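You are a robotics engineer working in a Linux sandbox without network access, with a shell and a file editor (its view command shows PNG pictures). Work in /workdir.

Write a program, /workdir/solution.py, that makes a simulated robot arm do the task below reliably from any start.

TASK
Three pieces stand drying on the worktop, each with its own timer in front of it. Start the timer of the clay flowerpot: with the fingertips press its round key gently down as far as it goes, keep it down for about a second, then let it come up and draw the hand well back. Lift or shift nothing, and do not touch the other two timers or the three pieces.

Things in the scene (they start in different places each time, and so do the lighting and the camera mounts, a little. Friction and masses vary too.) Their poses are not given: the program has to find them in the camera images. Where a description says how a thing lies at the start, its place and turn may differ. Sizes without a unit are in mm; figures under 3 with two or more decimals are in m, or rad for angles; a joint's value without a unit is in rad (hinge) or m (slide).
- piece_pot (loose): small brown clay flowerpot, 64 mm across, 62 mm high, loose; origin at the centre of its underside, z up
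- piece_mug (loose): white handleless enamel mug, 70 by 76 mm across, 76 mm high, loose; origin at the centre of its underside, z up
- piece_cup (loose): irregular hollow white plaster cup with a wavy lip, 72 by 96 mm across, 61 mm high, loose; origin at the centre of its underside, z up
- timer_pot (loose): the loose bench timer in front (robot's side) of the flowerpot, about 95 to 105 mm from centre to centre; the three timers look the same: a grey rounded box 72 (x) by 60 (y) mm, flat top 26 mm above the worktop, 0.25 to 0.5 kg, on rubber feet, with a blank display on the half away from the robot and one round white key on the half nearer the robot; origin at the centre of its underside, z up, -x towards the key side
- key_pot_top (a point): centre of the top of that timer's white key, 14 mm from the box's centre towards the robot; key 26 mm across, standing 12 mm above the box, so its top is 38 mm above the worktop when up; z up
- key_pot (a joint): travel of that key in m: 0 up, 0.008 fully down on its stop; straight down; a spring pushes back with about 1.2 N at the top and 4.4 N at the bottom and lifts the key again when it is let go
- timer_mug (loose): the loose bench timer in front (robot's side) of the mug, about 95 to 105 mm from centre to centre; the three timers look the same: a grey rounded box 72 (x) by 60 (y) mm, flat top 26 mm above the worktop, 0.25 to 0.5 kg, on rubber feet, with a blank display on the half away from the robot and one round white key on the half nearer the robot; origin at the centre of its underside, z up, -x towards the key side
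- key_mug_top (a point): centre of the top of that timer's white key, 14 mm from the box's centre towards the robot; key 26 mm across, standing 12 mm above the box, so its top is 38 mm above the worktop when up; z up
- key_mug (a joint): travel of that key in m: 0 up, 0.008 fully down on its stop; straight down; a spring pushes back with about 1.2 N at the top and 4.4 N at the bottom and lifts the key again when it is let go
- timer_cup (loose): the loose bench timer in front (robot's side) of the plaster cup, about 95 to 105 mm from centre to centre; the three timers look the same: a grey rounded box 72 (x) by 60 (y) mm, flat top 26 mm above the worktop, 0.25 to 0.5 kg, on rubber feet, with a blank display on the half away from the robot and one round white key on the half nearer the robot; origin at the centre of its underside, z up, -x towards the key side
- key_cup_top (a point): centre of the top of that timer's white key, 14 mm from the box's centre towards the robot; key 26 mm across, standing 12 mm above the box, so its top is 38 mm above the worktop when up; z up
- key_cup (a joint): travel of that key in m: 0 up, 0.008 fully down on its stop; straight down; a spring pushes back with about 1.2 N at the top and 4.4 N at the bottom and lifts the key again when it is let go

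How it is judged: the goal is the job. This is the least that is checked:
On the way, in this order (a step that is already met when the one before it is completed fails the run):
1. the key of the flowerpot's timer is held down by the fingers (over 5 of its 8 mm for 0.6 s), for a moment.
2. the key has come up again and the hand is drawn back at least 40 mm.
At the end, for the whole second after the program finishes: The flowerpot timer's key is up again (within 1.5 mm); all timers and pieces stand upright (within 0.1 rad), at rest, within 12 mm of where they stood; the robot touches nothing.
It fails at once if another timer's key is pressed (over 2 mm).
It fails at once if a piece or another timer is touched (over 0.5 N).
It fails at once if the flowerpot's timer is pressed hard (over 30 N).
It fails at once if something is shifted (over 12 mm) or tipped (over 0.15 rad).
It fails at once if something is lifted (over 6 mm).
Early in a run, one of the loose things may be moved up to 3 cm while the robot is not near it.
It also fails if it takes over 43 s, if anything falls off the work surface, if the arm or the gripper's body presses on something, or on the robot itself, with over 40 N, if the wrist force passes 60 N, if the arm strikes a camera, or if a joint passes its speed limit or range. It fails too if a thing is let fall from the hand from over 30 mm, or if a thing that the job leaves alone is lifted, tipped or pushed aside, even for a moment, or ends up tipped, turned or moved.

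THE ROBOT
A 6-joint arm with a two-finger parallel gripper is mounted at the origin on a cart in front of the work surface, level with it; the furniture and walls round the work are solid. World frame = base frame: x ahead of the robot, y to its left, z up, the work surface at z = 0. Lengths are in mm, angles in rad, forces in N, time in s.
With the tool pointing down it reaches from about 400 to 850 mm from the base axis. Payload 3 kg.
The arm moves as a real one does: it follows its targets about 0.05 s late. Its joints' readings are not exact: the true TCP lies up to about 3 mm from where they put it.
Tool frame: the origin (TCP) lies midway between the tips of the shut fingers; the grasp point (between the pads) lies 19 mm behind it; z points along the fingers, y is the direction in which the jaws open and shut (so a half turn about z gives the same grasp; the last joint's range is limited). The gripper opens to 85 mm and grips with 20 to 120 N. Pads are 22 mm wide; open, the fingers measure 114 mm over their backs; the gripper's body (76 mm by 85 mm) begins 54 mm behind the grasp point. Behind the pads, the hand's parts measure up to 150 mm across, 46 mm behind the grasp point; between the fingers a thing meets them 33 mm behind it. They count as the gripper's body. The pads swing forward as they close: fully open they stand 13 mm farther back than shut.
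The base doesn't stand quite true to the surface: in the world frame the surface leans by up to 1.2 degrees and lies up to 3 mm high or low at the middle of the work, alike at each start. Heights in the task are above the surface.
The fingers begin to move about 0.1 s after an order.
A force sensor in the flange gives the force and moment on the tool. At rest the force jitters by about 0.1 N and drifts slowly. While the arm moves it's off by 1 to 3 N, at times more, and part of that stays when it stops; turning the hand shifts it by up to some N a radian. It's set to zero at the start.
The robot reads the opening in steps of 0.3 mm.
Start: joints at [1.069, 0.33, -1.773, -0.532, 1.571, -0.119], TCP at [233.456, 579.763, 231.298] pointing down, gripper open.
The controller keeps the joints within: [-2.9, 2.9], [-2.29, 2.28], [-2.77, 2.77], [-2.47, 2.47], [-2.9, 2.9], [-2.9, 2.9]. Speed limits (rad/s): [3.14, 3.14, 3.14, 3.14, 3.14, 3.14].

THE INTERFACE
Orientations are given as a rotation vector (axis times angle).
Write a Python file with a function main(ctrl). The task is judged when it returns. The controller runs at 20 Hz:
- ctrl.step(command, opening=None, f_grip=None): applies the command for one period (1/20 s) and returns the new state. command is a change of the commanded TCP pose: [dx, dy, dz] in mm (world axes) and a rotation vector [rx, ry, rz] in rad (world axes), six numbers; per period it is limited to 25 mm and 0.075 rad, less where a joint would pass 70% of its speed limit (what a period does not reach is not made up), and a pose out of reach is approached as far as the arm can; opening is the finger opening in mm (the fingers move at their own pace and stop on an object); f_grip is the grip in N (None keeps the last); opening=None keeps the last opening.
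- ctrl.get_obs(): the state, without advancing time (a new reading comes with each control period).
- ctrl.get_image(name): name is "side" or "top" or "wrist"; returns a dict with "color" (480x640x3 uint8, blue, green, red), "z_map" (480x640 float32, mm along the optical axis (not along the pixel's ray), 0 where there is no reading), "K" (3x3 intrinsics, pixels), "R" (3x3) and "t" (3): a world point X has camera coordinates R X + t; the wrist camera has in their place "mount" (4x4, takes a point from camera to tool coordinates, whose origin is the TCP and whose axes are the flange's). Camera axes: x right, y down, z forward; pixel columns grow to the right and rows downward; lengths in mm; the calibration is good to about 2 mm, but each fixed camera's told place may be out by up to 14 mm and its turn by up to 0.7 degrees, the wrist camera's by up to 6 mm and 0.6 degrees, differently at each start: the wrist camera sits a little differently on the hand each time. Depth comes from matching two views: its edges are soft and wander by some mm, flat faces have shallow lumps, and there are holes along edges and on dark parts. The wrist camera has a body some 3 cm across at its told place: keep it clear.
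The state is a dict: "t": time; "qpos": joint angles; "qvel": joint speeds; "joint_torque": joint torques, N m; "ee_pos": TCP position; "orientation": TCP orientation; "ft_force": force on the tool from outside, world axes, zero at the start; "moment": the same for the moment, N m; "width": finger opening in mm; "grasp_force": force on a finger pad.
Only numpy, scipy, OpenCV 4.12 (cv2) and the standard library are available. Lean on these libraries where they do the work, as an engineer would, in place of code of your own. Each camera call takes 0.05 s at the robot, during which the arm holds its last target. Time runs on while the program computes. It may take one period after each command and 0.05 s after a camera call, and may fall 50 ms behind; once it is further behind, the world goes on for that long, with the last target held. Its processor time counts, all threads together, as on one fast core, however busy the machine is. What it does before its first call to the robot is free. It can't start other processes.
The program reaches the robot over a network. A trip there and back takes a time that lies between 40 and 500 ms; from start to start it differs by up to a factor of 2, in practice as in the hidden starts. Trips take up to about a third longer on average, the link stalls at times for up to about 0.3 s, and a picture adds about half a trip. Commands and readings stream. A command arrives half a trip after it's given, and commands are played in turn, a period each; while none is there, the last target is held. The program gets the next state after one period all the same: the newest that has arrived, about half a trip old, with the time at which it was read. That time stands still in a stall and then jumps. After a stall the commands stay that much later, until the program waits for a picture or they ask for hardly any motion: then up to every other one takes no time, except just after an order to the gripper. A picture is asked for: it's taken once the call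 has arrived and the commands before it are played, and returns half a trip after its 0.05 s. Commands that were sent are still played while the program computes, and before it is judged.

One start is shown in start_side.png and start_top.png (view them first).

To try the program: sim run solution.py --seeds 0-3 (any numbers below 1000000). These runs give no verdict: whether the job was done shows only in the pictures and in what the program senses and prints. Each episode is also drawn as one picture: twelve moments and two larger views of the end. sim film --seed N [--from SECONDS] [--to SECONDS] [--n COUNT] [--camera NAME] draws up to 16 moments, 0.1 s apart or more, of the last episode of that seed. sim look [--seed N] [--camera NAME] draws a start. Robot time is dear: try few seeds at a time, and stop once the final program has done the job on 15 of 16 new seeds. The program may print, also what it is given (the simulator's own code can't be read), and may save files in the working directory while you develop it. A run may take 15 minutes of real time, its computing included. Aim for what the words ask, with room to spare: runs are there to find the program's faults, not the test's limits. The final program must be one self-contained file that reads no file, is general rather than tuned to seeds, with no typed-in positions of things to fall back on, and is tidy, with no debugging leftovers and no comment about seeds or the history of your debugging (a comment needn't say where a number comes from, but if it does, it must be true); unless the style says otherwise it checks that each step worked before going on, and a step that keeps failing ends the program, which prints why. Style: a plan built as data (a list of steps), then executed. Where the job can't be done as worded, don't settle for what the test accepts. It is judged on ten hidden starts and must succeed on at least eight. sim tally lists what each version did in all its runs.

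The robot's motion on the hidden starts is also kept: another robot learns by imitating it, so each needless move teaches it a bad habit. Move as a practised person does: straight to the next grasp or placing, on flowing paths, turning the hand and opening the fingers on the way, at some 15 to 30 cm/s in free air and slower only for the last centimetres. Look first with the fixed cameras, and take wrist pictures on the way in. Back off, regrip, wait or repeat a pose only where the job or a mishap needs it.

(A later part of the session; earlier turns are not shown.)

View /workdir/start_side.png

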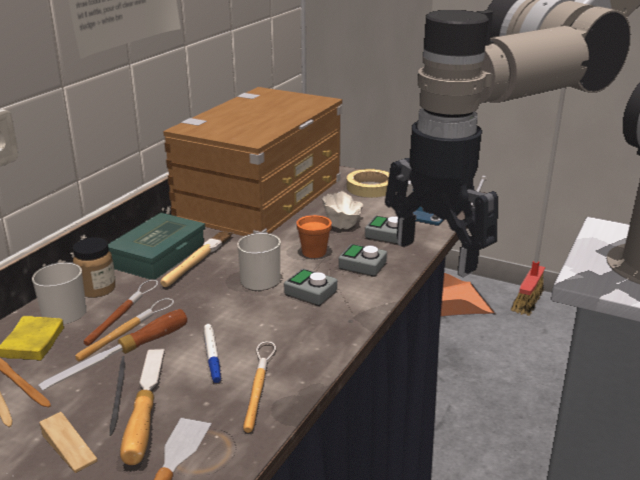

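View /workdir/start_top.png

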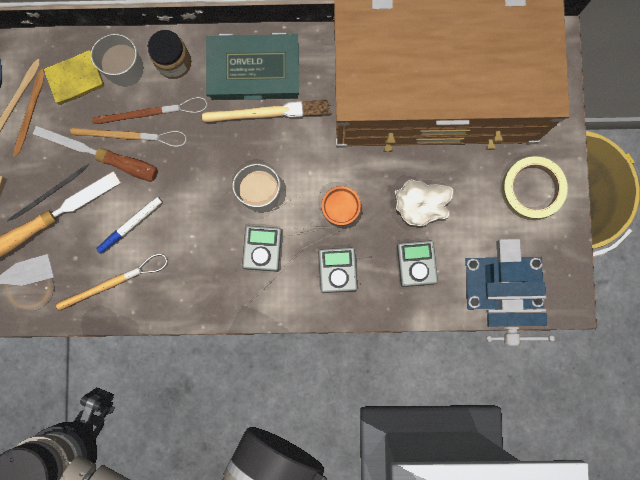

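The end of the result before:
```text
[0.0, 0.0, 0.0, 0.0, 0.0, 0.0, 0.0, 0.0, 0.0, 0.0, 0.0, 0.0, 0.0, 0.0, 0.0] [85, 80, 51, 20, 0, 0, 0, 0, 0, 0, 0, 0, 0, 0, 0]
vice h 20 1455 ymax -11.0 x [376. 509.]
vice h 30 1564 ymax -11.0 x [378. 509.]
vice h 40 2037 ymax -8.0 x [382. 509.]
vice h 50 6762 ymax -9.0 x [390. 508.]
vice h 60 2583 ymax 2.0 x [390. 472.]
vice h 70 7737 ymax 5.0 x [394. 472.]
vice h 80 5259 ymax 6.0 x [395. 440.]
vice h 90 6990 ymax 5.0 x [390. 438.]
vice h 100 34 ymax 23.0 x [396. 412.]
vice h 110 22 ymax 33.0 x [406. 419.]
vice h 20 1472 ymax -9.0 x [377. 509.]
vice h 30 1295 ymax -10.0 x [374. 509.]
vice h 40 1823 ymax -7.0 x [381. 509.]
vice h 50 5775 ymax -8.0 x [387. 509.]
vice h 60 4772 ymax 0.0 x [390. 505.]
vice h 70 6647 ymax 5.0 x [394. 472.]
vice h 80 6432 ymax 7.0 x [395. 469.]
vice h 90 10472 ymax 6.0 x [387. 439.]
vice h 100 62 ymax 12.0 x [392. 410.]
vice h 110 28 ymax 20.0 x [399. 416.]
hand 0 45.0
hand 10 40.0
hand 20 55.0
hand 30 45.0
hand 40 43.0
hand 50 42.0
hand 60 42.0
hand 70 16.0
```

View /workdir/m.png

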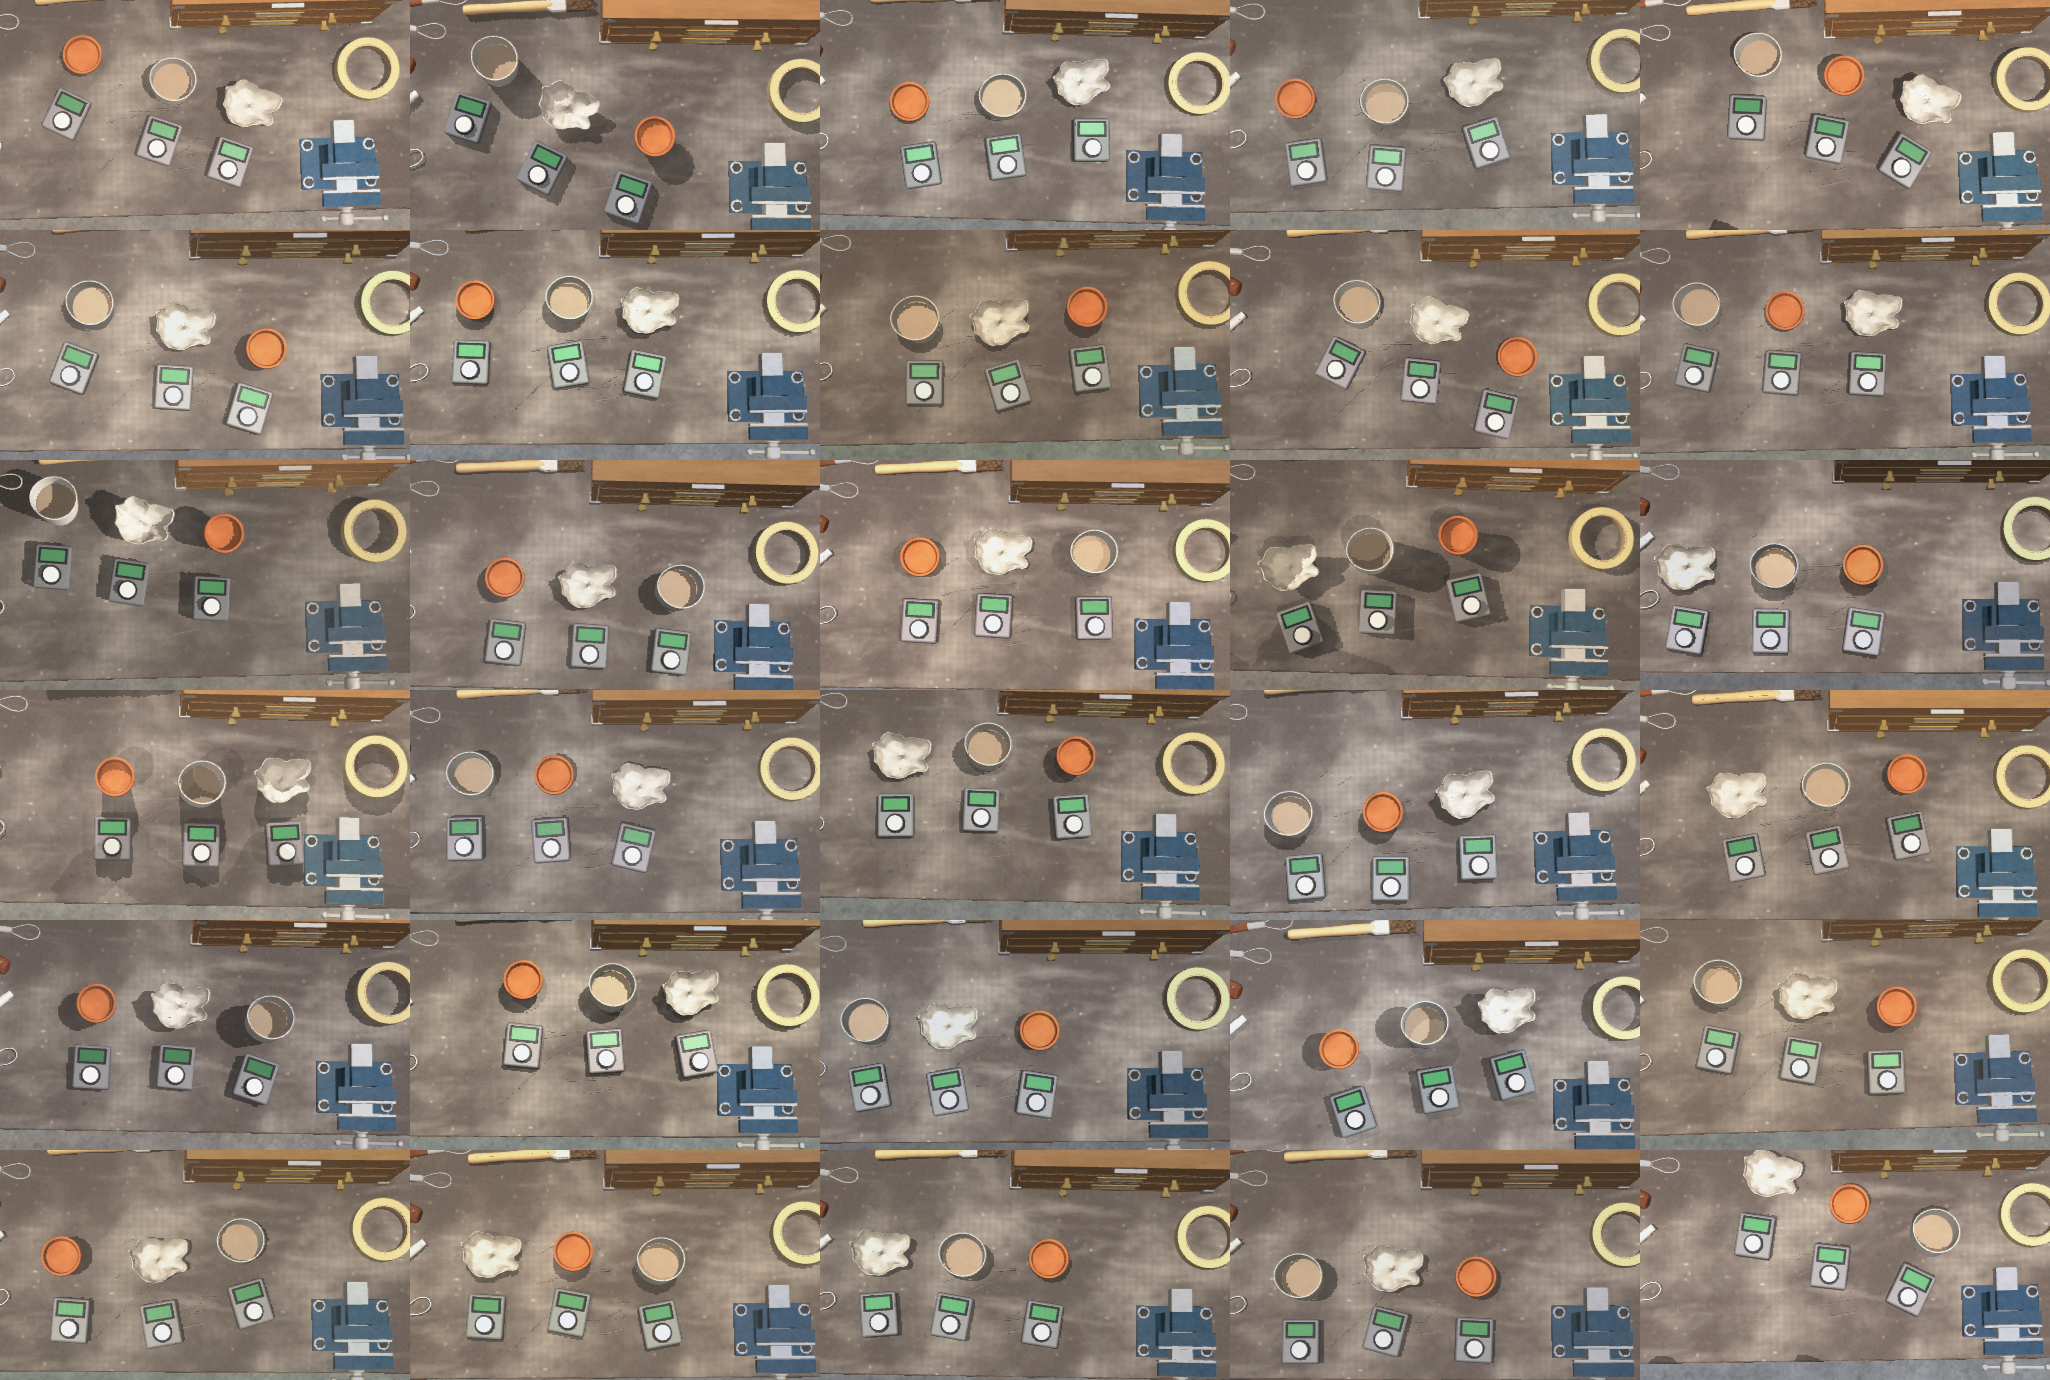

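```bash
cd /workdir; cat > solution.py <<'E'
"""Start the clay flowerpot's timer by pressing its key with the shut fingertips.

The top camera tells which key is the flowerpot's.  One wrist picture on the way in
measures that key against the fingertips, and the force sensor finds the key's stop.
The hand keeps its starting heading.  Lengths are in mm, forces in N, times in s.
"""
from collections import Counter, namedtuple

import cv2
import numpy as np
from scipy.interpolate import BPoly
from scipy.ndimage import maximum_filter
from scipy.spatial.transform import Rotation

PERIOD = 0.05
UP = np.array([0.0, 0.0, 1.0])
STILL = np.zeros(3)

# The things and the hand.
POT_RADIUS, POT_HEIGHT = 32.0, 62.0
KEY_RADIUS, KEY_HEIGHT, KEY_TRAVEL = 13.0, 38.0, 8.0
BOX_HEIGHT = 26.0
PAD_HALF_WIDTH, PAD_LENGTH = 11.0, 37.5

# Free motion.  Places are (tool x, tool y, height) from the key's top.
CRUISE_SPEED, RAMP_TIME = 270.0, 0.6
VIEWPOINTS = [(0, -30, 90), (-35, -30, 110), (-35, 30, 110)]   # later ones see behind the fingers
REST_PLACE = (0, -35, 130)
GRIP = 30.0

# The press.
SLOW_HEIGHT = 12.0      # above the key's top: the guarded descent begins here
EASE_TIME = 0.35        # time constant of slowing down towards the stop
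CREEP_SPEED = 1.8       # speed at which the stiff stop is met
CREEP_ZONE = 0.5        # the slowing down aims this far short of the stop
STOP_TOLERANCE = 3.0    # the stop must be met this near to where it is expected
STOP_FORCE = 6.5        # more than the key's spring can give
HOLD_FORCE = 7.5
HOLD_GAIN = 0.1         # mm/s per N
HOLD_TIME = 0.9

TRIES = 3


class StepFailed(Exception):
    """A step's check did not pass."""


def require(condition, why):
    if not condition:
        raise StepFailed(why)


# ---------------------------------------------------------------- perception

def camera_points(image):
    """The camera coordinates of every pixel; NaN where there is no depth."""
    depth = np.where(image["z_map"] > 0, image["z_map"], np.float32("nan"))
    K = image["K"].astype(np.float32)
    v, u = np.indices(depth.shape, dtype=np.float32)
    return np.dstack([(u - K[0, 2]) / K[0, 0] * depth, (v - K[1, 2]) / K[1, 1] * depth, depth])


def transform(points, R, t):
    return cv2.transform(points, np.column_stack([R, t]))


def find_discs(image, shade, rings, height, min_score):
    """World places, best first, of round patterns at `height` in a view from above.

    `rings` gives the pattern in `shade` as (outer radius, value), outermost first.
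    """
    K, R, t = image["K"], image["R"], image["t"]
    eye = -R.T @ t
    scale = K[0, 0] / (eye[2] - height)
    half = int(rings[0][0] * scale)
    radius = np.hypot(*np.mgrid[-half:half + 1, -half:half + 1]) / scale
    pattern = np.full(radius.shape, rings[0][1], np.float32)
    for outer, value in rings:
        pattern[radius <= outer] = value
    pattern = cv2.GaussianBlur(pattern, (3, 3), 0)
    score = cv2.matchTemplate(shade.astype(np.float32), pattern, cv2.TM_CCOEFF_NORMED)
    peaks = np.argwhere((score > min_score) & (score == maximum_filter(score, 2 * half)))

    places = []
    for row, col in sorted(peaks, key=lambda peak: -score[tuple(peak)]):
        ray = R.T @ np.linalg.solve(K, [col + half, row + half, 1.0])
        depths = image["z_map"][row:row + 2 * half + 1, col:col + 2 * half + 1]
        depths = depths[(radius <= rings[-1][0]) & (depths > 0)]
        if depths.size and abs(eye[2] + ray[2] * np.median(depths) - height) < 45:
            places.append(eye + ray * (height - eye[2]) / ray[2])
    return places


def flowerpot_key(image):
    """The rough place of the key in front of the flowerpot, from the top picture."""
    clay = cv2.inRange(cv2.cvtColor(image["color"], cv2.COLOR_BGR2HSV), (3, 125, 60), (18, 255, 255))
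    pots = find_discs(image, clay, [(POT_RADIUS + 10, 0.0), (POT_RADIUS, 1.0)], POT_HEIGHT, 0.75)
    require(pots, "the flowerpot is not seen")
    pot = pots[0]

    # A key is a white disc in a dark collar on a grey box.
    grey = cv2.cvtColor(image["color"], cv2.COLOR_BGR2GRAY)
    rings = [(KEY_RADIUS + 6, 0.45), (KEY_RADIUS + 3, 0.1), (KEY_RADIUS, 1.0)]
    keys = [key for key in find_discs(image, grey, rings, KEY_HEIGHT, 0.65)
            if np.linalg.norm(key - pot) < 400][:3]
    require(len(keys) >= 2, "the timers' keys are not seen")

    # The timers stand in a row: the wanted one is level with the pot along that row.
    offsets = (np.array(keys) - pot)[:, :2]
    along_row = np.linalg.svd(offsets - offsets.mean(axis=0))[2][0]
    best = np.argmin(np.abs(offsets @ along_row))
    require(abs(offsets[best] @ along_row) < 60 and -170 < offsets[best, 0] < -50,
            "no timer stands in front of the flowerpot")
    return keys[best]


def mount_correction(points):
    """The shift that puts the shut pads, seen in tool coordinates, where they really are."""
    near = points[np.all(np.abs(points - np.float32([0, 0, -30])) < (22, 22, 18), axis=-1)]
    side = near[(near[:, 2] > -28) & (near[:, 2] < -14)]
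    require(len(side) > 200, "the finger pads are not seen")
    side = side[side[:, 0] > np.percentile(side[:, 0], 85) - 1.5]
    face = np.median(side[:, 0])
    middle = np.mean(np.percentile(side[:, 1], [3, 97]))
    rear = near[(np.abs(near[:, 1] - middle) < 2.5) & (np.abs(near[:, 0] - face + 8) < 6)
                & (near[:, 2] < -28)]
    require(len(rear) > 40, "the rear end of the finger pads is not seen")
    shift = np.array([PAD_HALF_WIDTH - face, -middle, -PAD_LENGTH - np.median(rear[:, 2])])
    require(np.abs(shift).max() < 10, "the finger pads are not where they should be")
    return shift


def raised_key(points, guess):
    """The top of the key nearest to `guess` and its height over its box, from world points.

    Only depth is used, as the hand often shades the key.
    """
    z = points[..., 2]
    distance = np.hypot(points[..., 0] - guess[0], points[..., 1] - guess[1])
    worktop = z[(distance < 100) & (np.abs(z) < 12)]
    require(worktop.size > 2000, "the worktop is not seen")
    mask = (np.abs(z - np.median(worktop) - KEY_HEIGHT) < 5.5) & (distance < 80)
    mask = cv2.morphologyEx(mask.astype(np.uint8), cv2.MORPH_CLOSE, np.ones((3, 3)))
    mask = cv2.morphologyEx(mask, cv2.MORPH_OPEN, cv2.getStructuringElement(cv2.MORPH_ELLIPSE, (11, 11)))
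    count, labels = cv2.connectedComponents(mask)

    found = []
    for label in range(1, count):
        top = points[(labels == label) & np.isfinite(z)]
        level = np.median(top[:, 2])
        outline = cv2.convexHull(np.ascontiguousarray(top[np.abs(top[:, 2] - level) < 2, :2]))
        if outline is None:
            continue
        (x, y), radius = cv2.minEnclosingCircle(outline)
        if abs(radius - KEY_RADIUS) > 3.5 or cv2.contourArea(outline) < 0.65 * np.pi * radius ** 2:
            continue
        box = z[np.abs(np.hypot(points[..., 0] - x, points[..., 1] - y) - KEY_RADIUS - 6) < 2]
        if box.size and abs(level - np.median(box) - (KEY_HEIGHT - BOX_HEIGHT)) < 5:
            found.append((np.array([x, y, level]), level - np.median(box)))
    require(found, "no raised key is seen under the hand")
    key, rise = min(found, key=lambda item: np.linalg.norm(item[0] - guess))
    require(np.linalg.norm(key - guess) < 60, "the key seen is too far off to be the flowerpot's")
    return key, rise


# ---------------------------------------------------------------- the robot

class Job:
    """The robot, with the fingers kept shut, and what is known about the key."""

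    def __init__(self, ctrl):
        self.ctrl = ctrl
        self.state = ctrl.get_obs()
        self.target = np.array(self.state["ee_pos"], float)
        self.heading = Rotation.from_rotvec(self.state["orientation"]).as_matrix()
        self.key = None             # centre of the key's top when it is up
        self.viewpoint = 0
        self.mount_shift = None
        self.force_zero = 0.0

    @property
    def force(self):
        """The upward force on the fingertips."""
        return self.state["ft_force"][2] - self.force_zero

    def from_key(self, place):
        return self.key + self.heading[:, :2] @ place[:2] + place[2] * UP

    def step(self, move):
        """Moves the target for one period; returns the time by which the readings advanced."""
        before = self.state["t"]
        self.target = self.target + move
        self.state = self.ctrl.step([*move, 0.0, 0.0, 0.0], opening=0.0, f_grip=GRIP)
        return self.state["t"] - before

    def glide(self, *legs):
        """Moves smoothly from rest through legs of (duration, end place, end velocity)."""
        times = np.cumsum([0.0] + [leg[0] for leg in legs])
        knots = [(self.target, STILL, STILL)] + [(place, velocity, STILL) for _, place, velocity in legs]
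        path = BPoly.from_derivatives(times, knots)
        for place in path(np.linspace(0, times[-1], round(times[-1] / PERIOD) + 1)[1:]):
            self.step(place - self.target)

    def travel(self, goal):
        """Moves straight to `goal`, at the cruising speed if the way is long enough."""
        way = goal - self.target
        cruise_time = np.linalg.norm(way) / CRUISE_SPEED - RAMP_TIME
        if cruise_time < PERIOD:
            self.glide((2 * RAMP_TIME, goal, STILL))
            return
        velocity = CRUISE_SPEED * way / np.linalg.norm(way)
        ramp = velocity * RAMP_TIME / 2
        self.glide((RAMP_TIME, self.target + ramp, velocity),
                   (cruise_time, goal - ramp, velocity),
                   (RAMP_TIME, goal, STILL))

    def sight_key(self):
        """Takes a wrist picture; returns the key's top and its height over its box."""
        image = self.ctrl.get_image("wrist")
        self.state = self.ctrl.get_obs()
        points = transform(camera_points(image), image["mount"][:3, :3], image["mount"][:3, 3])
        if self.mount_shift is None:
            self.mount_shift = mount_correction(points)
        R = Rotation.from_rotvec(self.state["orientation"]).as_matrix()
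        return raised_key(transform(points, R, self.state["ee_pos"] + R @ self.mount_shift), self.key)

    def lift_clear(self):
        """Lifts the fingers straight up if they are down at the timer."""
        if self.key is not None and self.target[2] < self.key[2] + 30:
            self.glide((0.8, self.target + 50 * UP, STILL))


# ---------------------------------------------------------------- the steps

def choose_timer(job):
    job.key = flowerpot_key(job.ctrl.get_image("top"))


def reach(job):
    goal = job.from_key(VIEWPOINTS[job.viewpoint % len(VIEWPOINTS)])
    job.travel(goal)
    for _ in range(20):
        if np.linalg.norm(job.state["ee_pos"] - goal) < 15 and job.state["width"] < 2:
            return
        job.step(STILL)
    raise StepFailed("the hand did not arrive with its fingers shut")


def locate_key(job):
    try:
        job.key, _ = job.sight_key()
    except StepFailed:
        job.viewpoint += 1
        raise


def press(job):
    stop = job.key[2] - KEY_TRAVEL

    def speed_at(height):
        return max(CREEP_SPEED, (height - stop - CREEP_ZONE) / EASE_TIME)

    above = job.key + SLOW_HEIGHT * UP
    duration = max(0.8, np.linalg.norm(above - job.target) / 100)
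    job.glide((duration, above, -speed_at(above[2]) * UP))

    free_forces = [job.state["ft_force"][2]]
    fresh = True
    for _ in range(round(8 / PERIOD)):
        if job.state["ee_pos"][2] > job.key[2] + STOP_TOLERANCE:
            job.force_zero = np.median(free_forces[-6:])
            free_forces.append(job.state["ft_force"][2])
        if job.force > STOP_FORCE:
            require(job.state["ee_pos"][2] < stop + STOP_TOLERANCE,
                    "the fingers met something above the key's stop")
            return
        require(job.target[2] > stop - STOP_TOLERANCE, "the fingers did not meet the key's stop")
        # The hand does not go on towards the stop while the link is stalled.
        fresh = job.step(-speed_at(job.target[2]) * PERIOD * UP if fresh else STILL) > 0
    raise StepFailed("the press took too long")


def hold(job):
    held = 0.0
    for _ in range(round(4 / PERIOD)):
        elapsed = job.step(HOLD_GAIN * (job.force - HOLD_FORCE) * PERIOD * UP)
        held = held + elapsed if job.force > STOP_FORCE - 1 else 0.0
        if held >= HOLD_TIME:
            return
    raise StepFailed("the key did not stay on its stop")


def draw_back(job):
    clear = job.target + (KEY_TRAVEL + 6) * UP
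    job.glide((0.45, clear, 80 * UP), (0.95, job.from_key(REST_PLACE), STILL))


def confirm(job):
    key, rise = job.sight_key()
    require(job.state["ee_pos"][2] > key[2] + 80, "the hand has not drawn back")
    require(rise > KEY_HEIGHT - BOX_HEIGHT - 1.5, "the key has not come up again")
    require(np.linalg.norm((key - job.key)[:2]) < 10, "the timer has shifted")


Step = namedtuple("Step", "name action retry_from")

PLAN = [
    Step("find the flowerpot's timer", choose_timer, retry_from=choose_timer),
    Step("reach towards its key, shutting the fingers", reach, retry_from=reach),
    Step("measure the key against the fingertips", locate_key, retry_from=reach),
    Step("press the key down to its stop", press, retry_from=reach),
    Step("keep the key down", hold, retry_from=reach),
    Step("let the key up and draw back", draw_back, retry_from=draw_back),
    Step("check that the key is up and the hand is clear", confirm, retry_from=confirm),
]


def main(ctrl):
    job = Job(ctrl)
    actions = [step.action for step in PLAN]
    failures = Counter()
    index = 0
    while index < len(PLAN):
        step = PLAN[index]
        try:
            step.action(job)
            index += 1
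        except StepFailed as why:
            print(f"Could not {step.name}: {why}.")
            job.lift_clear()
            failures[step] += 1
            if failures[step] == TRIES:
                print(f"Giving up after {TRIES} tries.")
                return
            index = actions.index(step.retry_from)
    print("The flowerpot's timer is started.")
E
cat > t.py <<'E'
import pickle,glob,cv2,numpy as np,time,solution as S
from scipy.spatial.transform import Rotation as Rot
for f in sorted(glob.glob('d/s*.pk')):
    D=pickle.load(open(f,'rb')); t=time.process_time(); print(S.flowerpot_key(D['top']).round(),time.process_time()-t)
top=D['top']
om=cv2.matchTemplate; sc=[]
def mt(*a):
    s=om(*a); sc.append(np.sort(s[(s==S.maximum_filter(s,20))])[::-1][:5].round(2)); return s
cv2.matchTemplate=mt
out=[]
for i in range(10,40):
    im=dict(top,color=cv2.imread(f'L/{i}.png'),z_map=np.full((480,640),1310,np.float32)); sc.clear()
    k=S.flowerpot_key(im); p=im['K']@(im['R']@k+im['t']); c=im['color'].copy(); cv2.circle(c,tuple(int(x) for x in p[:2]/p[2]),4,(0,0,255),-1); out.append(c[110:340,150:560]); print(i,sc[0][:3],sc[1])
cv2.imwrite('m.png',np.vstack([np.hstack(out[i:i+5]) for i in range(0,30,5)]))
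for f in sorted(glob.glob('d/e*.pk')):
    D=pickle.load(open(f,'rb'))
    for j,(im,o) in enumerate(D['w']):
        t=time.process_time()
        P=S.transform(S.camera_points(im),im['mount'][:3,:3],im['mount'][:3,3]); sh=S.mount_correction(P); R=Rot.from_rotvec(o['orientation']).as_matrix()
        try: print(j,sh.round(2),S.raised_key(S.transform(P,R,o['ee_pos']+R@sh),np.r_[o['ee_pos'][:2],38]),time.process_time()-t)
        except S.StepFailed as e: print(j,sh.round(2),e)
E
python3 t.py
```

View /workdir/m.png

```text
[451. 245.  38.] 0.028679069999999918
[402. 346.  38.] 0.023678510000000097
[467. 102.  38.] 0.020797769999999938
[439. 119.  38.] 0.023259619999999925
10 [0.95 0.48 0.42] [0.81 0.77 0.76 0.74 0.66]
11 [0.98 0.49 0.49] [0.91 0.9  0.9  0.72 0.66]
12 [0.96 0.47 0.35] [0.83 0.82 0.8  0.74 0.66]
13 [0.97 0.51 0.51] [0.88 0.87 0.85 0.74 0.66]
14 [0.97 0.49 0.43] [0.85 0.84 0.83 0.72 0.66]
Traceback (most recent call last):
  File "/workdir/t.py", line 13, in <module>
    k=S.flowerpot_key(im); p=im['K']@(im['R']@k+im['t']); c=im['color'].copy(); cv2.circle(c,tuple(int(x) for x in p[:2]/p[2]),4,(0,0,255),-1); out.append(c[110:340,150:560]); print(i,sc[0][:3],sc[1])
  File "/workdir/solution.py", line 113, in flowerpot_key
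    require(abs(offsets[best] @ along_row) < 60 and -170 < offsets[best, 0] < -50,
    ~~~~~~~^^^^^^^^^^^^^^^^^^^^^^^^^^^^^^^^^^^^^^^^^^^^^^^^^^^^^^^^^^^^^^^^^^^^^^^
  File "/workdir/solution.py", line 51, in require
    raise StepFailed(why)
solution.StepFailed: no timer stands in front of the flowerpot
```

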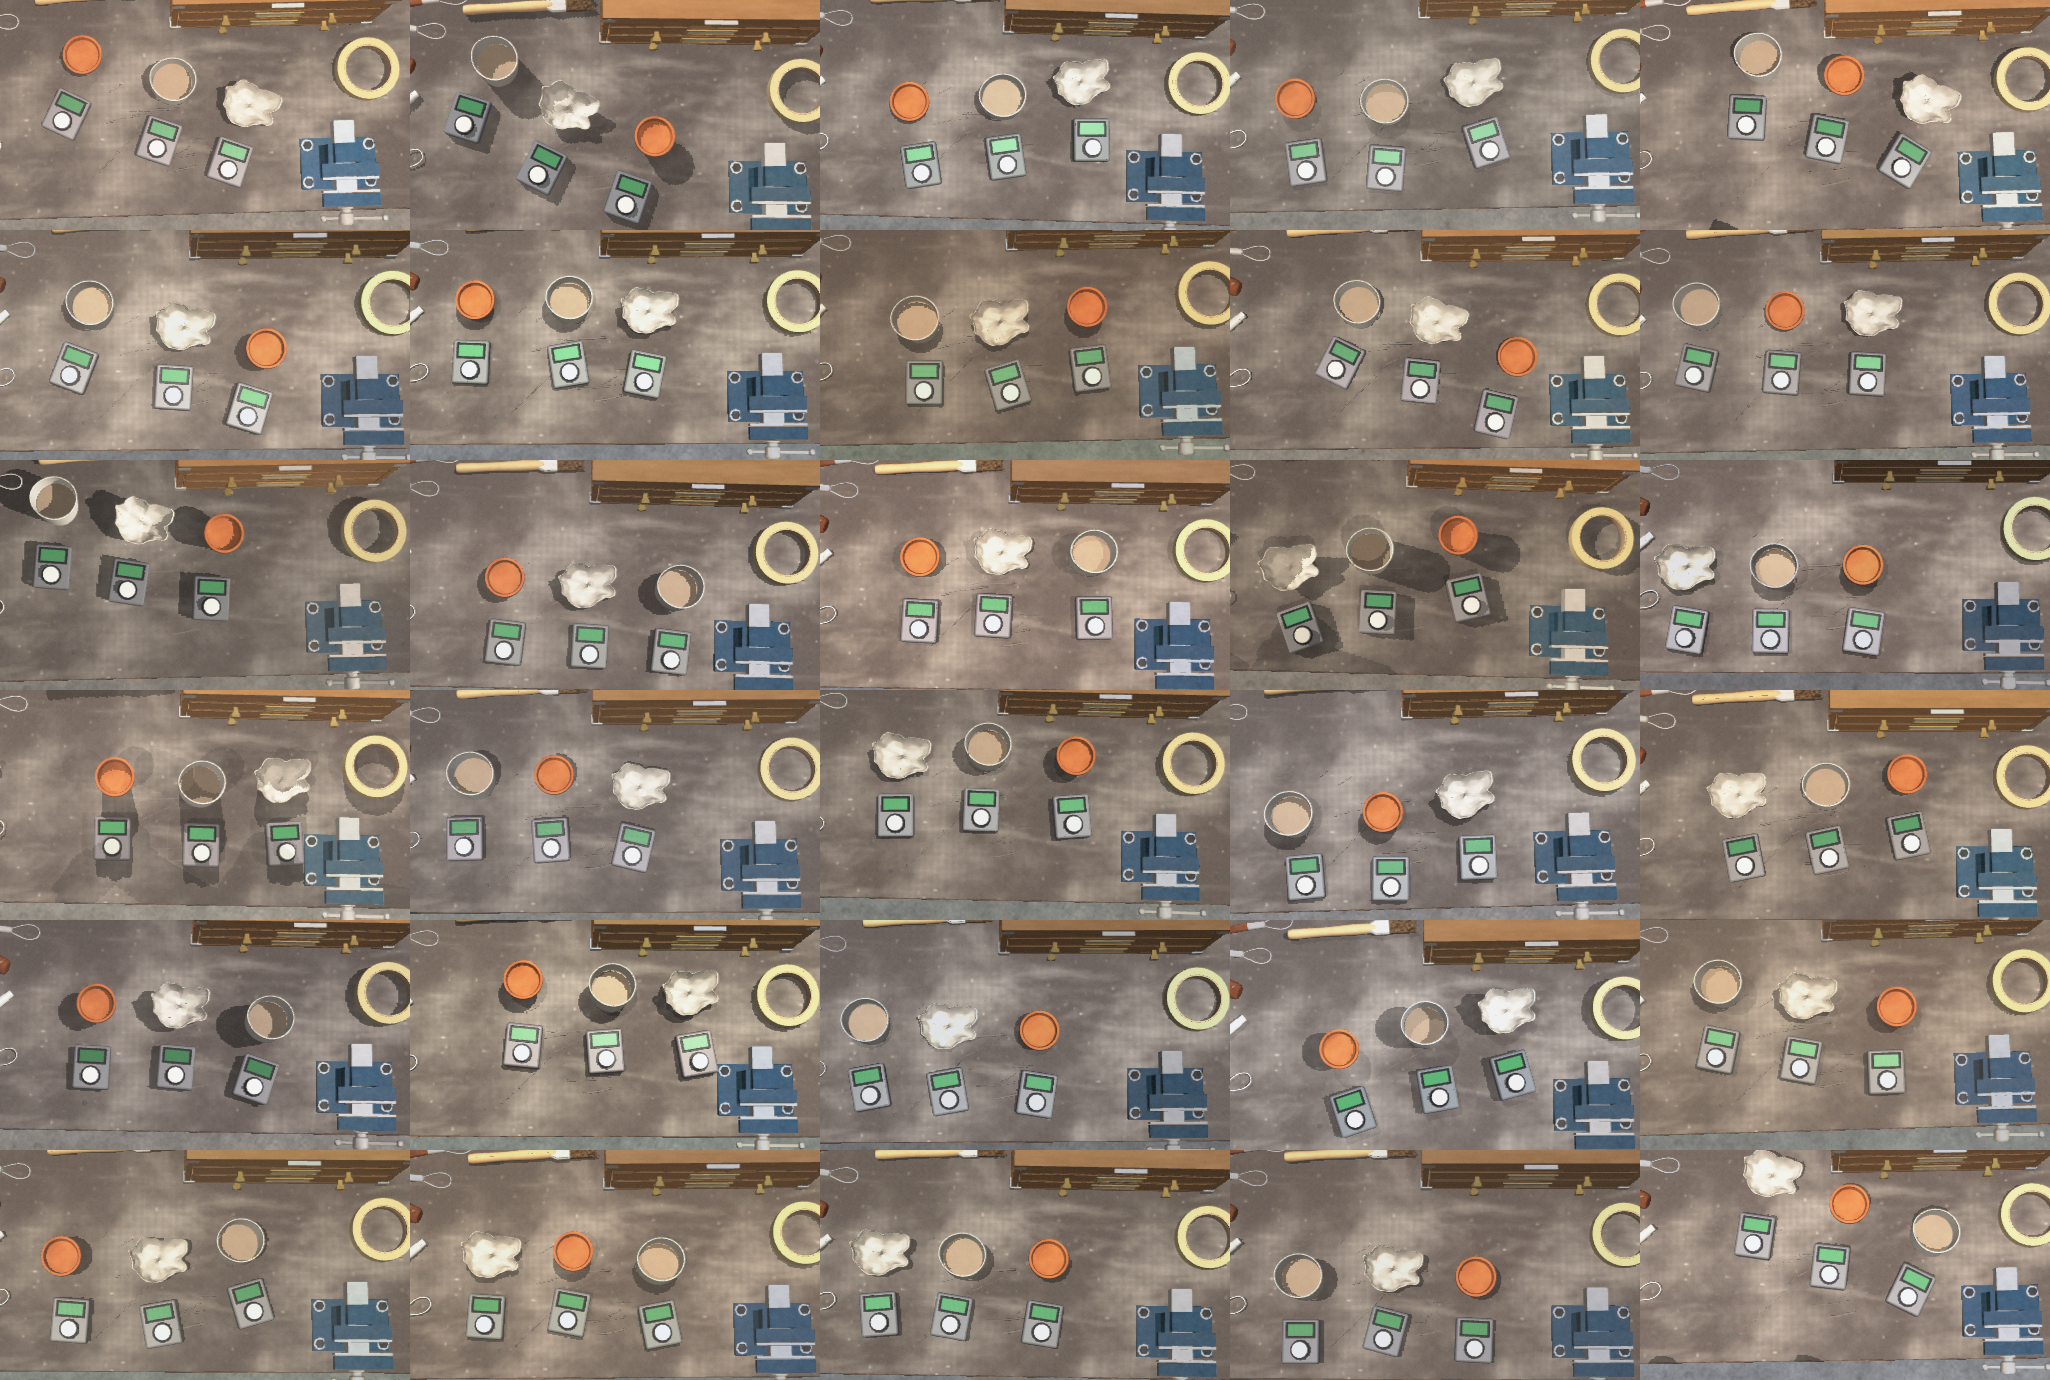

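```bash
cd /workdir; python3 - <<'E'
s=open('solution.py').read()
s=s.replace('''def find_discs(image, shade, rings, height, min_score):
    """World places, best first, of round patterns at `height` in a view from above.

    `rings` gives the pattern in `shade` as (outer radius, value), outermost first.
    """''','''def find_discs(image, shade, rings, height, min_score, region=None):
    """World places, best first, of round patterns at `height` in a view from above.

    `rings` gives the pattern in `shade` as (outer radius, value), outermost first.
    `region` is a mask of the pixels on which a pattern may be centred.
    """''')
s=s.replace('''    peaks = np.argwhere(''','''    if region is not None:
        score *= region[half:-half, half:-half]
    peaks = np.argwhere(''')
s=s.replace('''    clay = cv2.inRange(cv2.cvtColor(image["color"], cv2.COLOR_BGR2HSV), (3, 125, 60), (18, 255, 255))
''','''    hsv = cv2.cvtColor(image["color"], cv2.COLOR_BGR2HSV)
    clay = cv2.inRange(hsv, (3, 125, 60), (18, 255, 255))
''')
s=s.replace('''    # A key is a white disc in a dark collar on a grey box.
''','''    # A key is a white disc in a dark collar on a grey box, beside a green display.
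    green = cv2.inRange(hsv, (48, 30, 90), (76, 255, 255))
    by_display = cv2.dilate(cv2.erode(green, np.ones((5, 5))), np.ones((45, 45))) > 0
''')
s=s.replace("(KEY_RADIUS + 6, 0.45), (KEY_RADIUS + 3, 0.1), (KEY_RADIUS, 1.0)","(KEY_RADIUS + 6, 0.55), (KEY_RADIUS + 3, 0.1), (KEY_RADIUS - 0.5, 1.0)")
s=s.replace("KEY_HEIGHT, 0.65)","KEY_HEIGHT, 0.65, by_display)")
open('solution.py','w').write(s)
t=open('t.py').read()
t=t.replace("s=om(*a); sc.append(np.sort(s[(s==S.maximum_filter(s,20))])[::-1][:5].round(2)); return s","s=om(*a); sc.append(s); return s").replace("print(i,sc[0][:3],sc[1])","print(i,*[np.sort(s[(s==S.maximum_filter(s,20))])[::-1][:5].round(2) for s in sc])")
open('t.py','w').write(t)
E
python3 t.py
```

View /workdir/m.png

```text
[451. 245.  38.] 0.02704750999999983
[402. 346.  38.] 0.02300601000000002
[467. 102.  38.] 0.020270699999999975
[439. 119.  38.] 0.024329339999999977
10 [0.95 0.48 0.42 0.41 0.39] [0.86 0.85 0.83 0.65 0.53]
11 [0.98 0.49 0.49 0.47 0.44] [0.9  0.89 0.88 0.62 0.56]
12 [0.96 0.47 0.35 0.31 0.3 ] [0.9  0.88 0.85 0.5  0.49]
13 [0.97 0.51 0.51 0.46 0.37] [0.94 0.91 0.88 0.65 0.53]
14 [0.97 0.49 0.43 0.42 0.41] [0.88 0.87 0.86 0.63 0.54]
15 [0.98 0.43 0.36 0.3  0.3 ] [0.84 0.84 0.81 0.39 0.37]
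16 [0.95 0.48 0.39 0.34 0.32] [0.85 0.84 0.83 0.47 0.44]
17 [0.97 0.48 0.46 0.42 0.37] [0.94 0.93 0.91 0.65 0.56]
18 [0.97 0.48 0.46 0.43 0.39] [0.89 0.88 0.88 0.66 0.51]
19 [0.94 0.48 0.46 0.42 0.37] [0.91 0.89 0.89 0.53 0.5 ]
20 [0.96 0.48 0.48 0.48 0.42] [0.94 0.92 0.92 0.63 0.54]
21 [0.94 0.41 0.35 0.34 0.34] [0.93 0.92 0.87 0.5  0.48]
22 [0.96 0.47 0.44 0.41 0.37] [0.84 0.83 0.82 0.54 0.43]
23 [0.96 0.48 0.43 0.42 0.41] [0.92 0.92 0.91 0.64 0.55]
24 [0.97 0.47 0.32 0.3  0.3 ] [0.85 0.82 0.81 0.41 0.4 ]
25 [0.95 0.51 0.5  0.47 0.38] [0.92 0.91 0.89 0.63 0.57]
26 [0.95 0.47 0.34 0.3  0.3 ] [0.9  0.9  0.89 0.43 0.43]
27 [0.94 0.47 0.41 0.35 0.35] [0.87 0.85 0.83 0.45 0.43]
28 [0.97 0.48 0.43 0.34 0.31] [0.9  0.9  0.89 0.38 0.38]
29 [0.96 0.48 0.43 0.43 0.43] [0.91 0.9  0.9  0.64 0.58]
30 [0.95 0.51 0.51 0.45 0.45] [0.92 0.92 0.89 0.49 0.42]
31 [0.95 0.48 0.38 0.33 0.3 ] [0.8  0.78 0.75 0.49 0.46]
32 [0.96 0.47 0.39 0.31 0.28] [0.89 0.87 0.85 0.46 0.44]
33 [0.96 0.47 0.37 0.32 0.31] [0.92 0.89 0.89 0.51 0.44]
34 [0.97 0.45 0.37 0.35 0.28] [0.9  0.89 0.88 0.46 0.45]
35 [0.96 0.45 0.41 0.35 0.32] [0.93 0.91 0.89 0.65 0.53]
36 [0.96 0.48 0.36 0.3  0.3 ] [0.9  0.9  0.88 0.43 0.4 ]
37 [0.96 0.47 0.39 0.34 0.33] [0.91 0.9  0.88 0.46 0.39]
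38 [0.98 0.47 0.36 0.3  0.28] [0.95 0.92 0.9  0.45 0.38]
39 [0.96 0.48 0.43 0.41 0.38] [0.87 0.85 0.84 0.39 0.39]
0 [-0.94 -0.35  4.16] no raised key is seen under the hand
0 [ 3.44 -0.92  1.66] no raised key is seen under the hand
1 [ 3.57 -0.81  3.43] no raised key is seen under the hand
2 [ 3.39 -0.89  1.29] no raised key is seen under the hand
3 [ 3.56 -0.92  1.29] no raised key is seen under the hand
4 [ 3.47 -0.76  1.46] no raised key is seen under the hand
```

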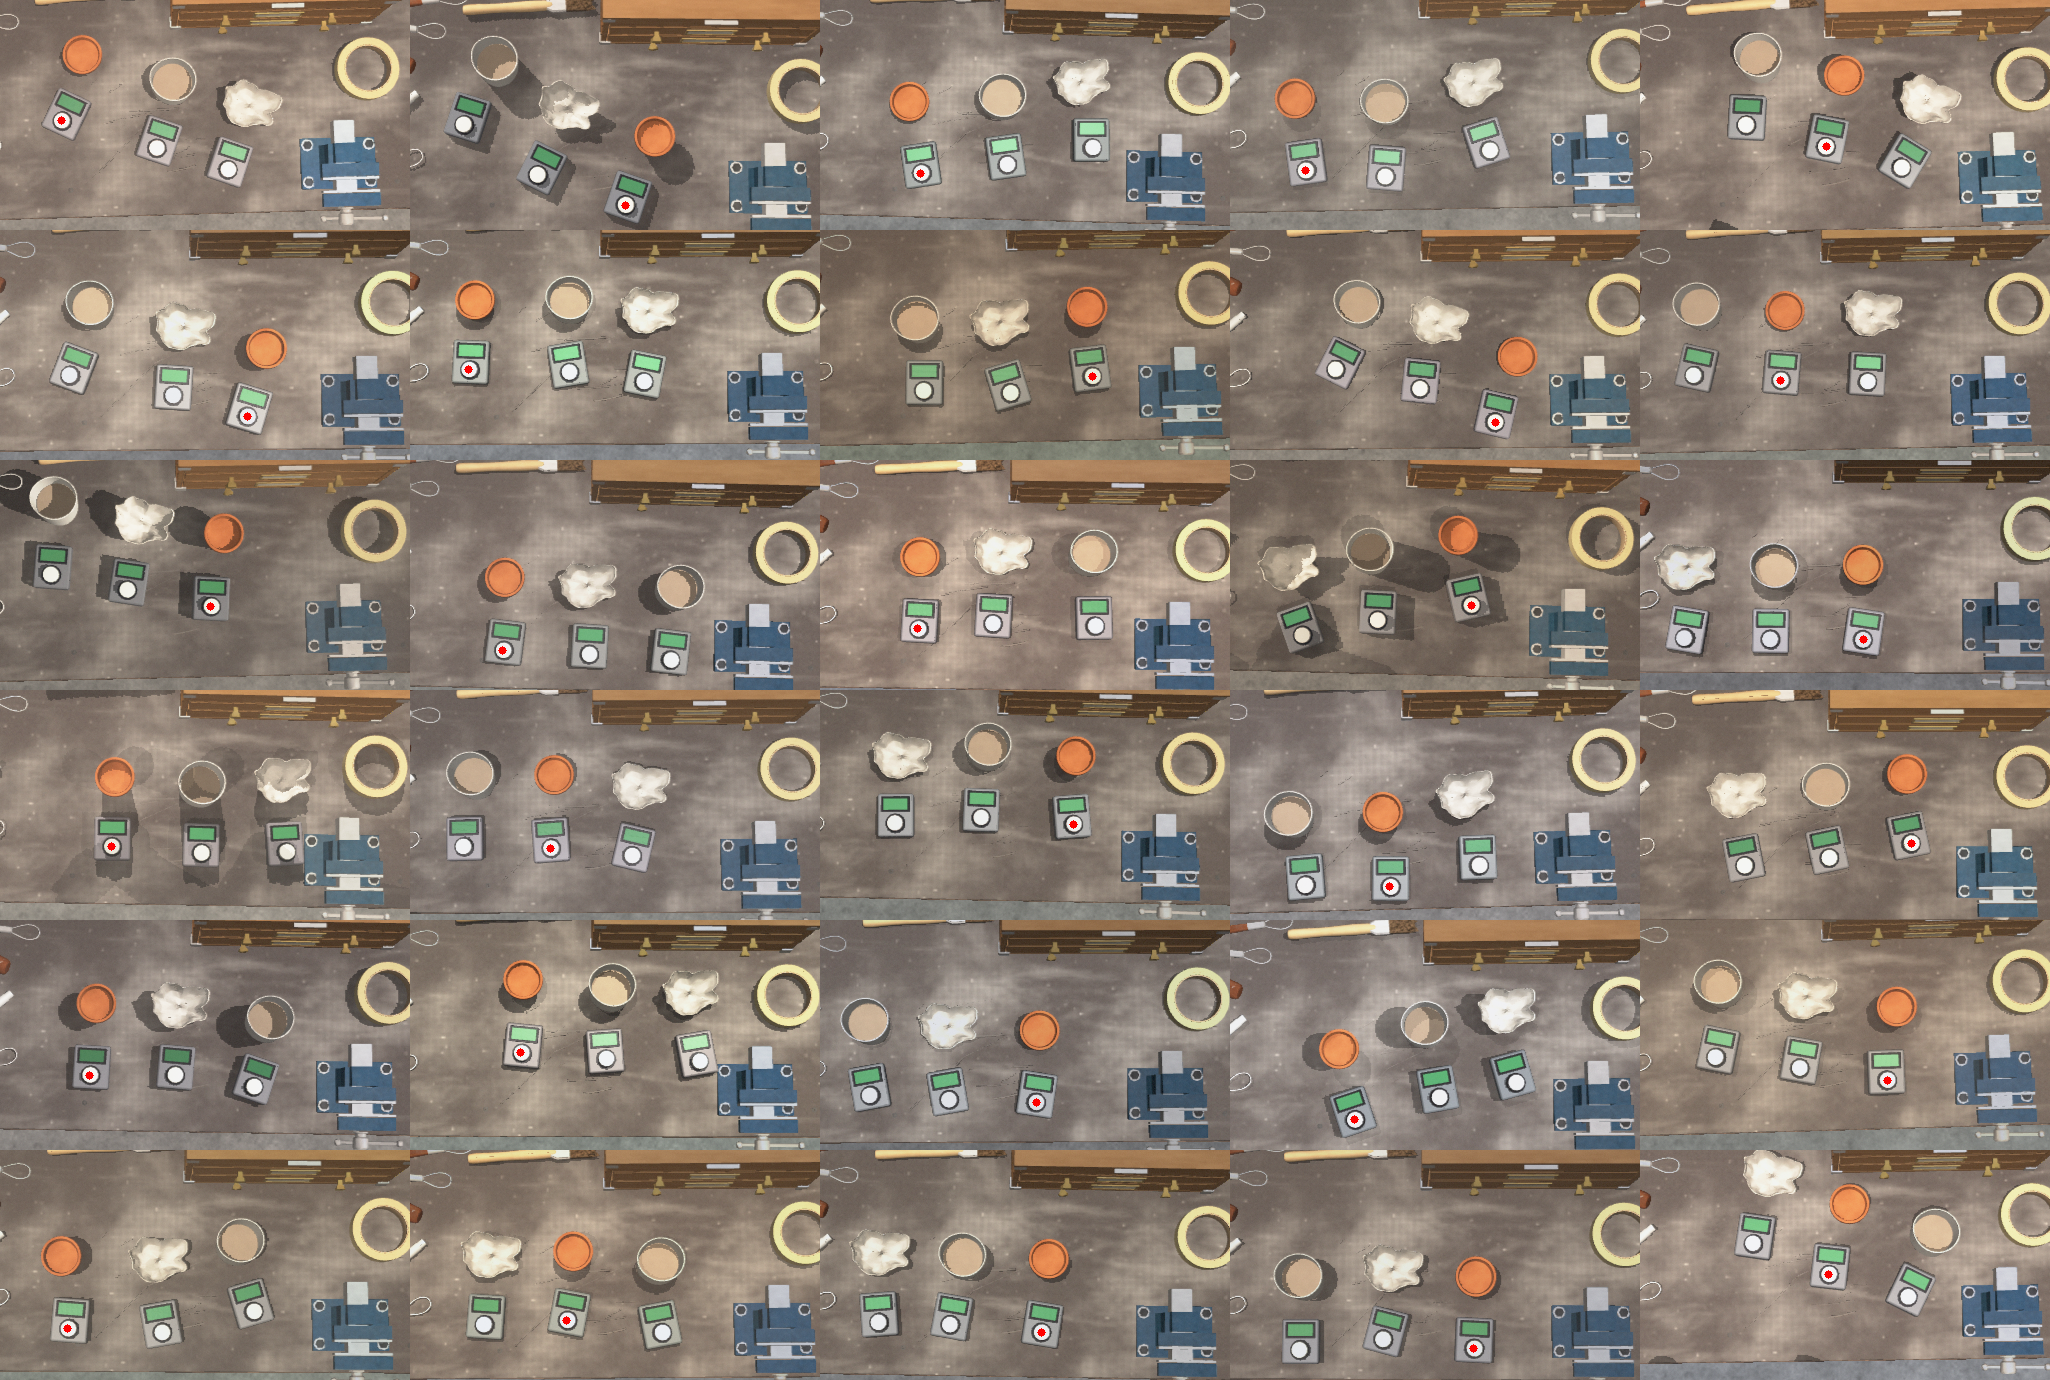

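```bash
cd /workdir; cat > t2.py <<'E'
import pickle,glob,cv2,numpy as np,time,solution as S
from scipy.spatial.transform import Rotation as Rot
rows=[]
for f in sorted(glob.glob('d/e*.pk')):
    D=pickle.load(open(f,'rb'))
    for j,(im,o) in enumerate(D['w']):
        P=S.transform(S.camera_points(im),im['mount'][:3,:3],im['mount'][:3,3]); sh=S.mount_correction(P); R=Rot.from_rotvec(o['orientation']).as_matrix()
        W=S.transform(P,R,o['ee_pos']+R@sh)
        if j==0:
            print(W[240,316:400:6,2].round(1),W[130:280:5,316,2].round(1))
        q=P[np.isfinite(P[...,2])]+[sh[0],sh[1],0]; q=q[(abs(q[:,1])<2.5)&(abs(q[:,0]-3)<6)&(q[:,2]<-28)&(q[:,2]>-48)]
        print(len(q),np.histogram(q[:,2],np.arange(-48,-27))[0])
        if j<3:
            z=P[...,2]; d=cv2.applyColorMap(np.clip((np.nan_to_num(z)+50)*12,0,255).astype(np.uint8),cv2.COLORMAP_TURBO); d[~np.isfinite(z)]=0
            sl=np.s_[360:480,230:360]; c=(255*(im['color']/255)**.5).astype(np.uint8)
            rows.append(np.vstack([cv2.resize(x[sl],None,fx=3.5,fy=3.5,interpolation=0) for x in (c,d)]))
cv2.imwrite('m.png',np.hstack(rows))
E
python3 t2.py
```

View /workdir/m.png

```text
[23.7 25.4 24.2  8.2 -1.1 -2.  -0.4 -1.6 -2.5 -1.7 -2.  -2.9 -2.  -2.2] [27.  26.2 25.3 27.4 26.3 24.9 24.8 25.3 24.  24.  24.7 26.6 25.5 26.4
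 28.  26.9 27.7 28.6 26.9 24.7 24.  23.1 23.7 26.5 21.8 11.2  0.4 -2.
 -1.6 -2.3]
757 [ 57  52  43  44  48  87 208 202  16   0   0   0   0   0   0   0   0   0
   0   0]
[35.3 35.6 36.  35.5 35.3 27.4 22.8 23.8 23.7 22.2 10.1 -2.4 -1.6 -3.2] [ 3.2 20.2 22.9 24.2 24.3 25.4 24.9 24.  25.3 25.8 26.  25.5 24.8 25.
 24.4 24.2 26.2 29.1 35.3 35.3 36.  36.2 35.3 36.3 35.1 35.8 35.  35.5
 26.1 17. ]
964 [ 28  52  54  51  48  45  64  51 103 246 200  21   1   0   0   0   0   0
   0   0]
842 [ 57  70  67  70  51  46  54  59  83 141 128  15   1   0   0   0   0   0
   0   0]
910 [ 22  42  42  33  39  55  49  62  82 207 248  29   0   0   0   0   0   0
   0   0]
1054 [ 30  43  55  43  42  43  66  65 100 267 267  33   0   0   0   0   0   0
   0   0]
959 [ 44  65  45  41  40  46  47  58  86 224 242  21   0   0   0   0   0   0
   0   0]
```

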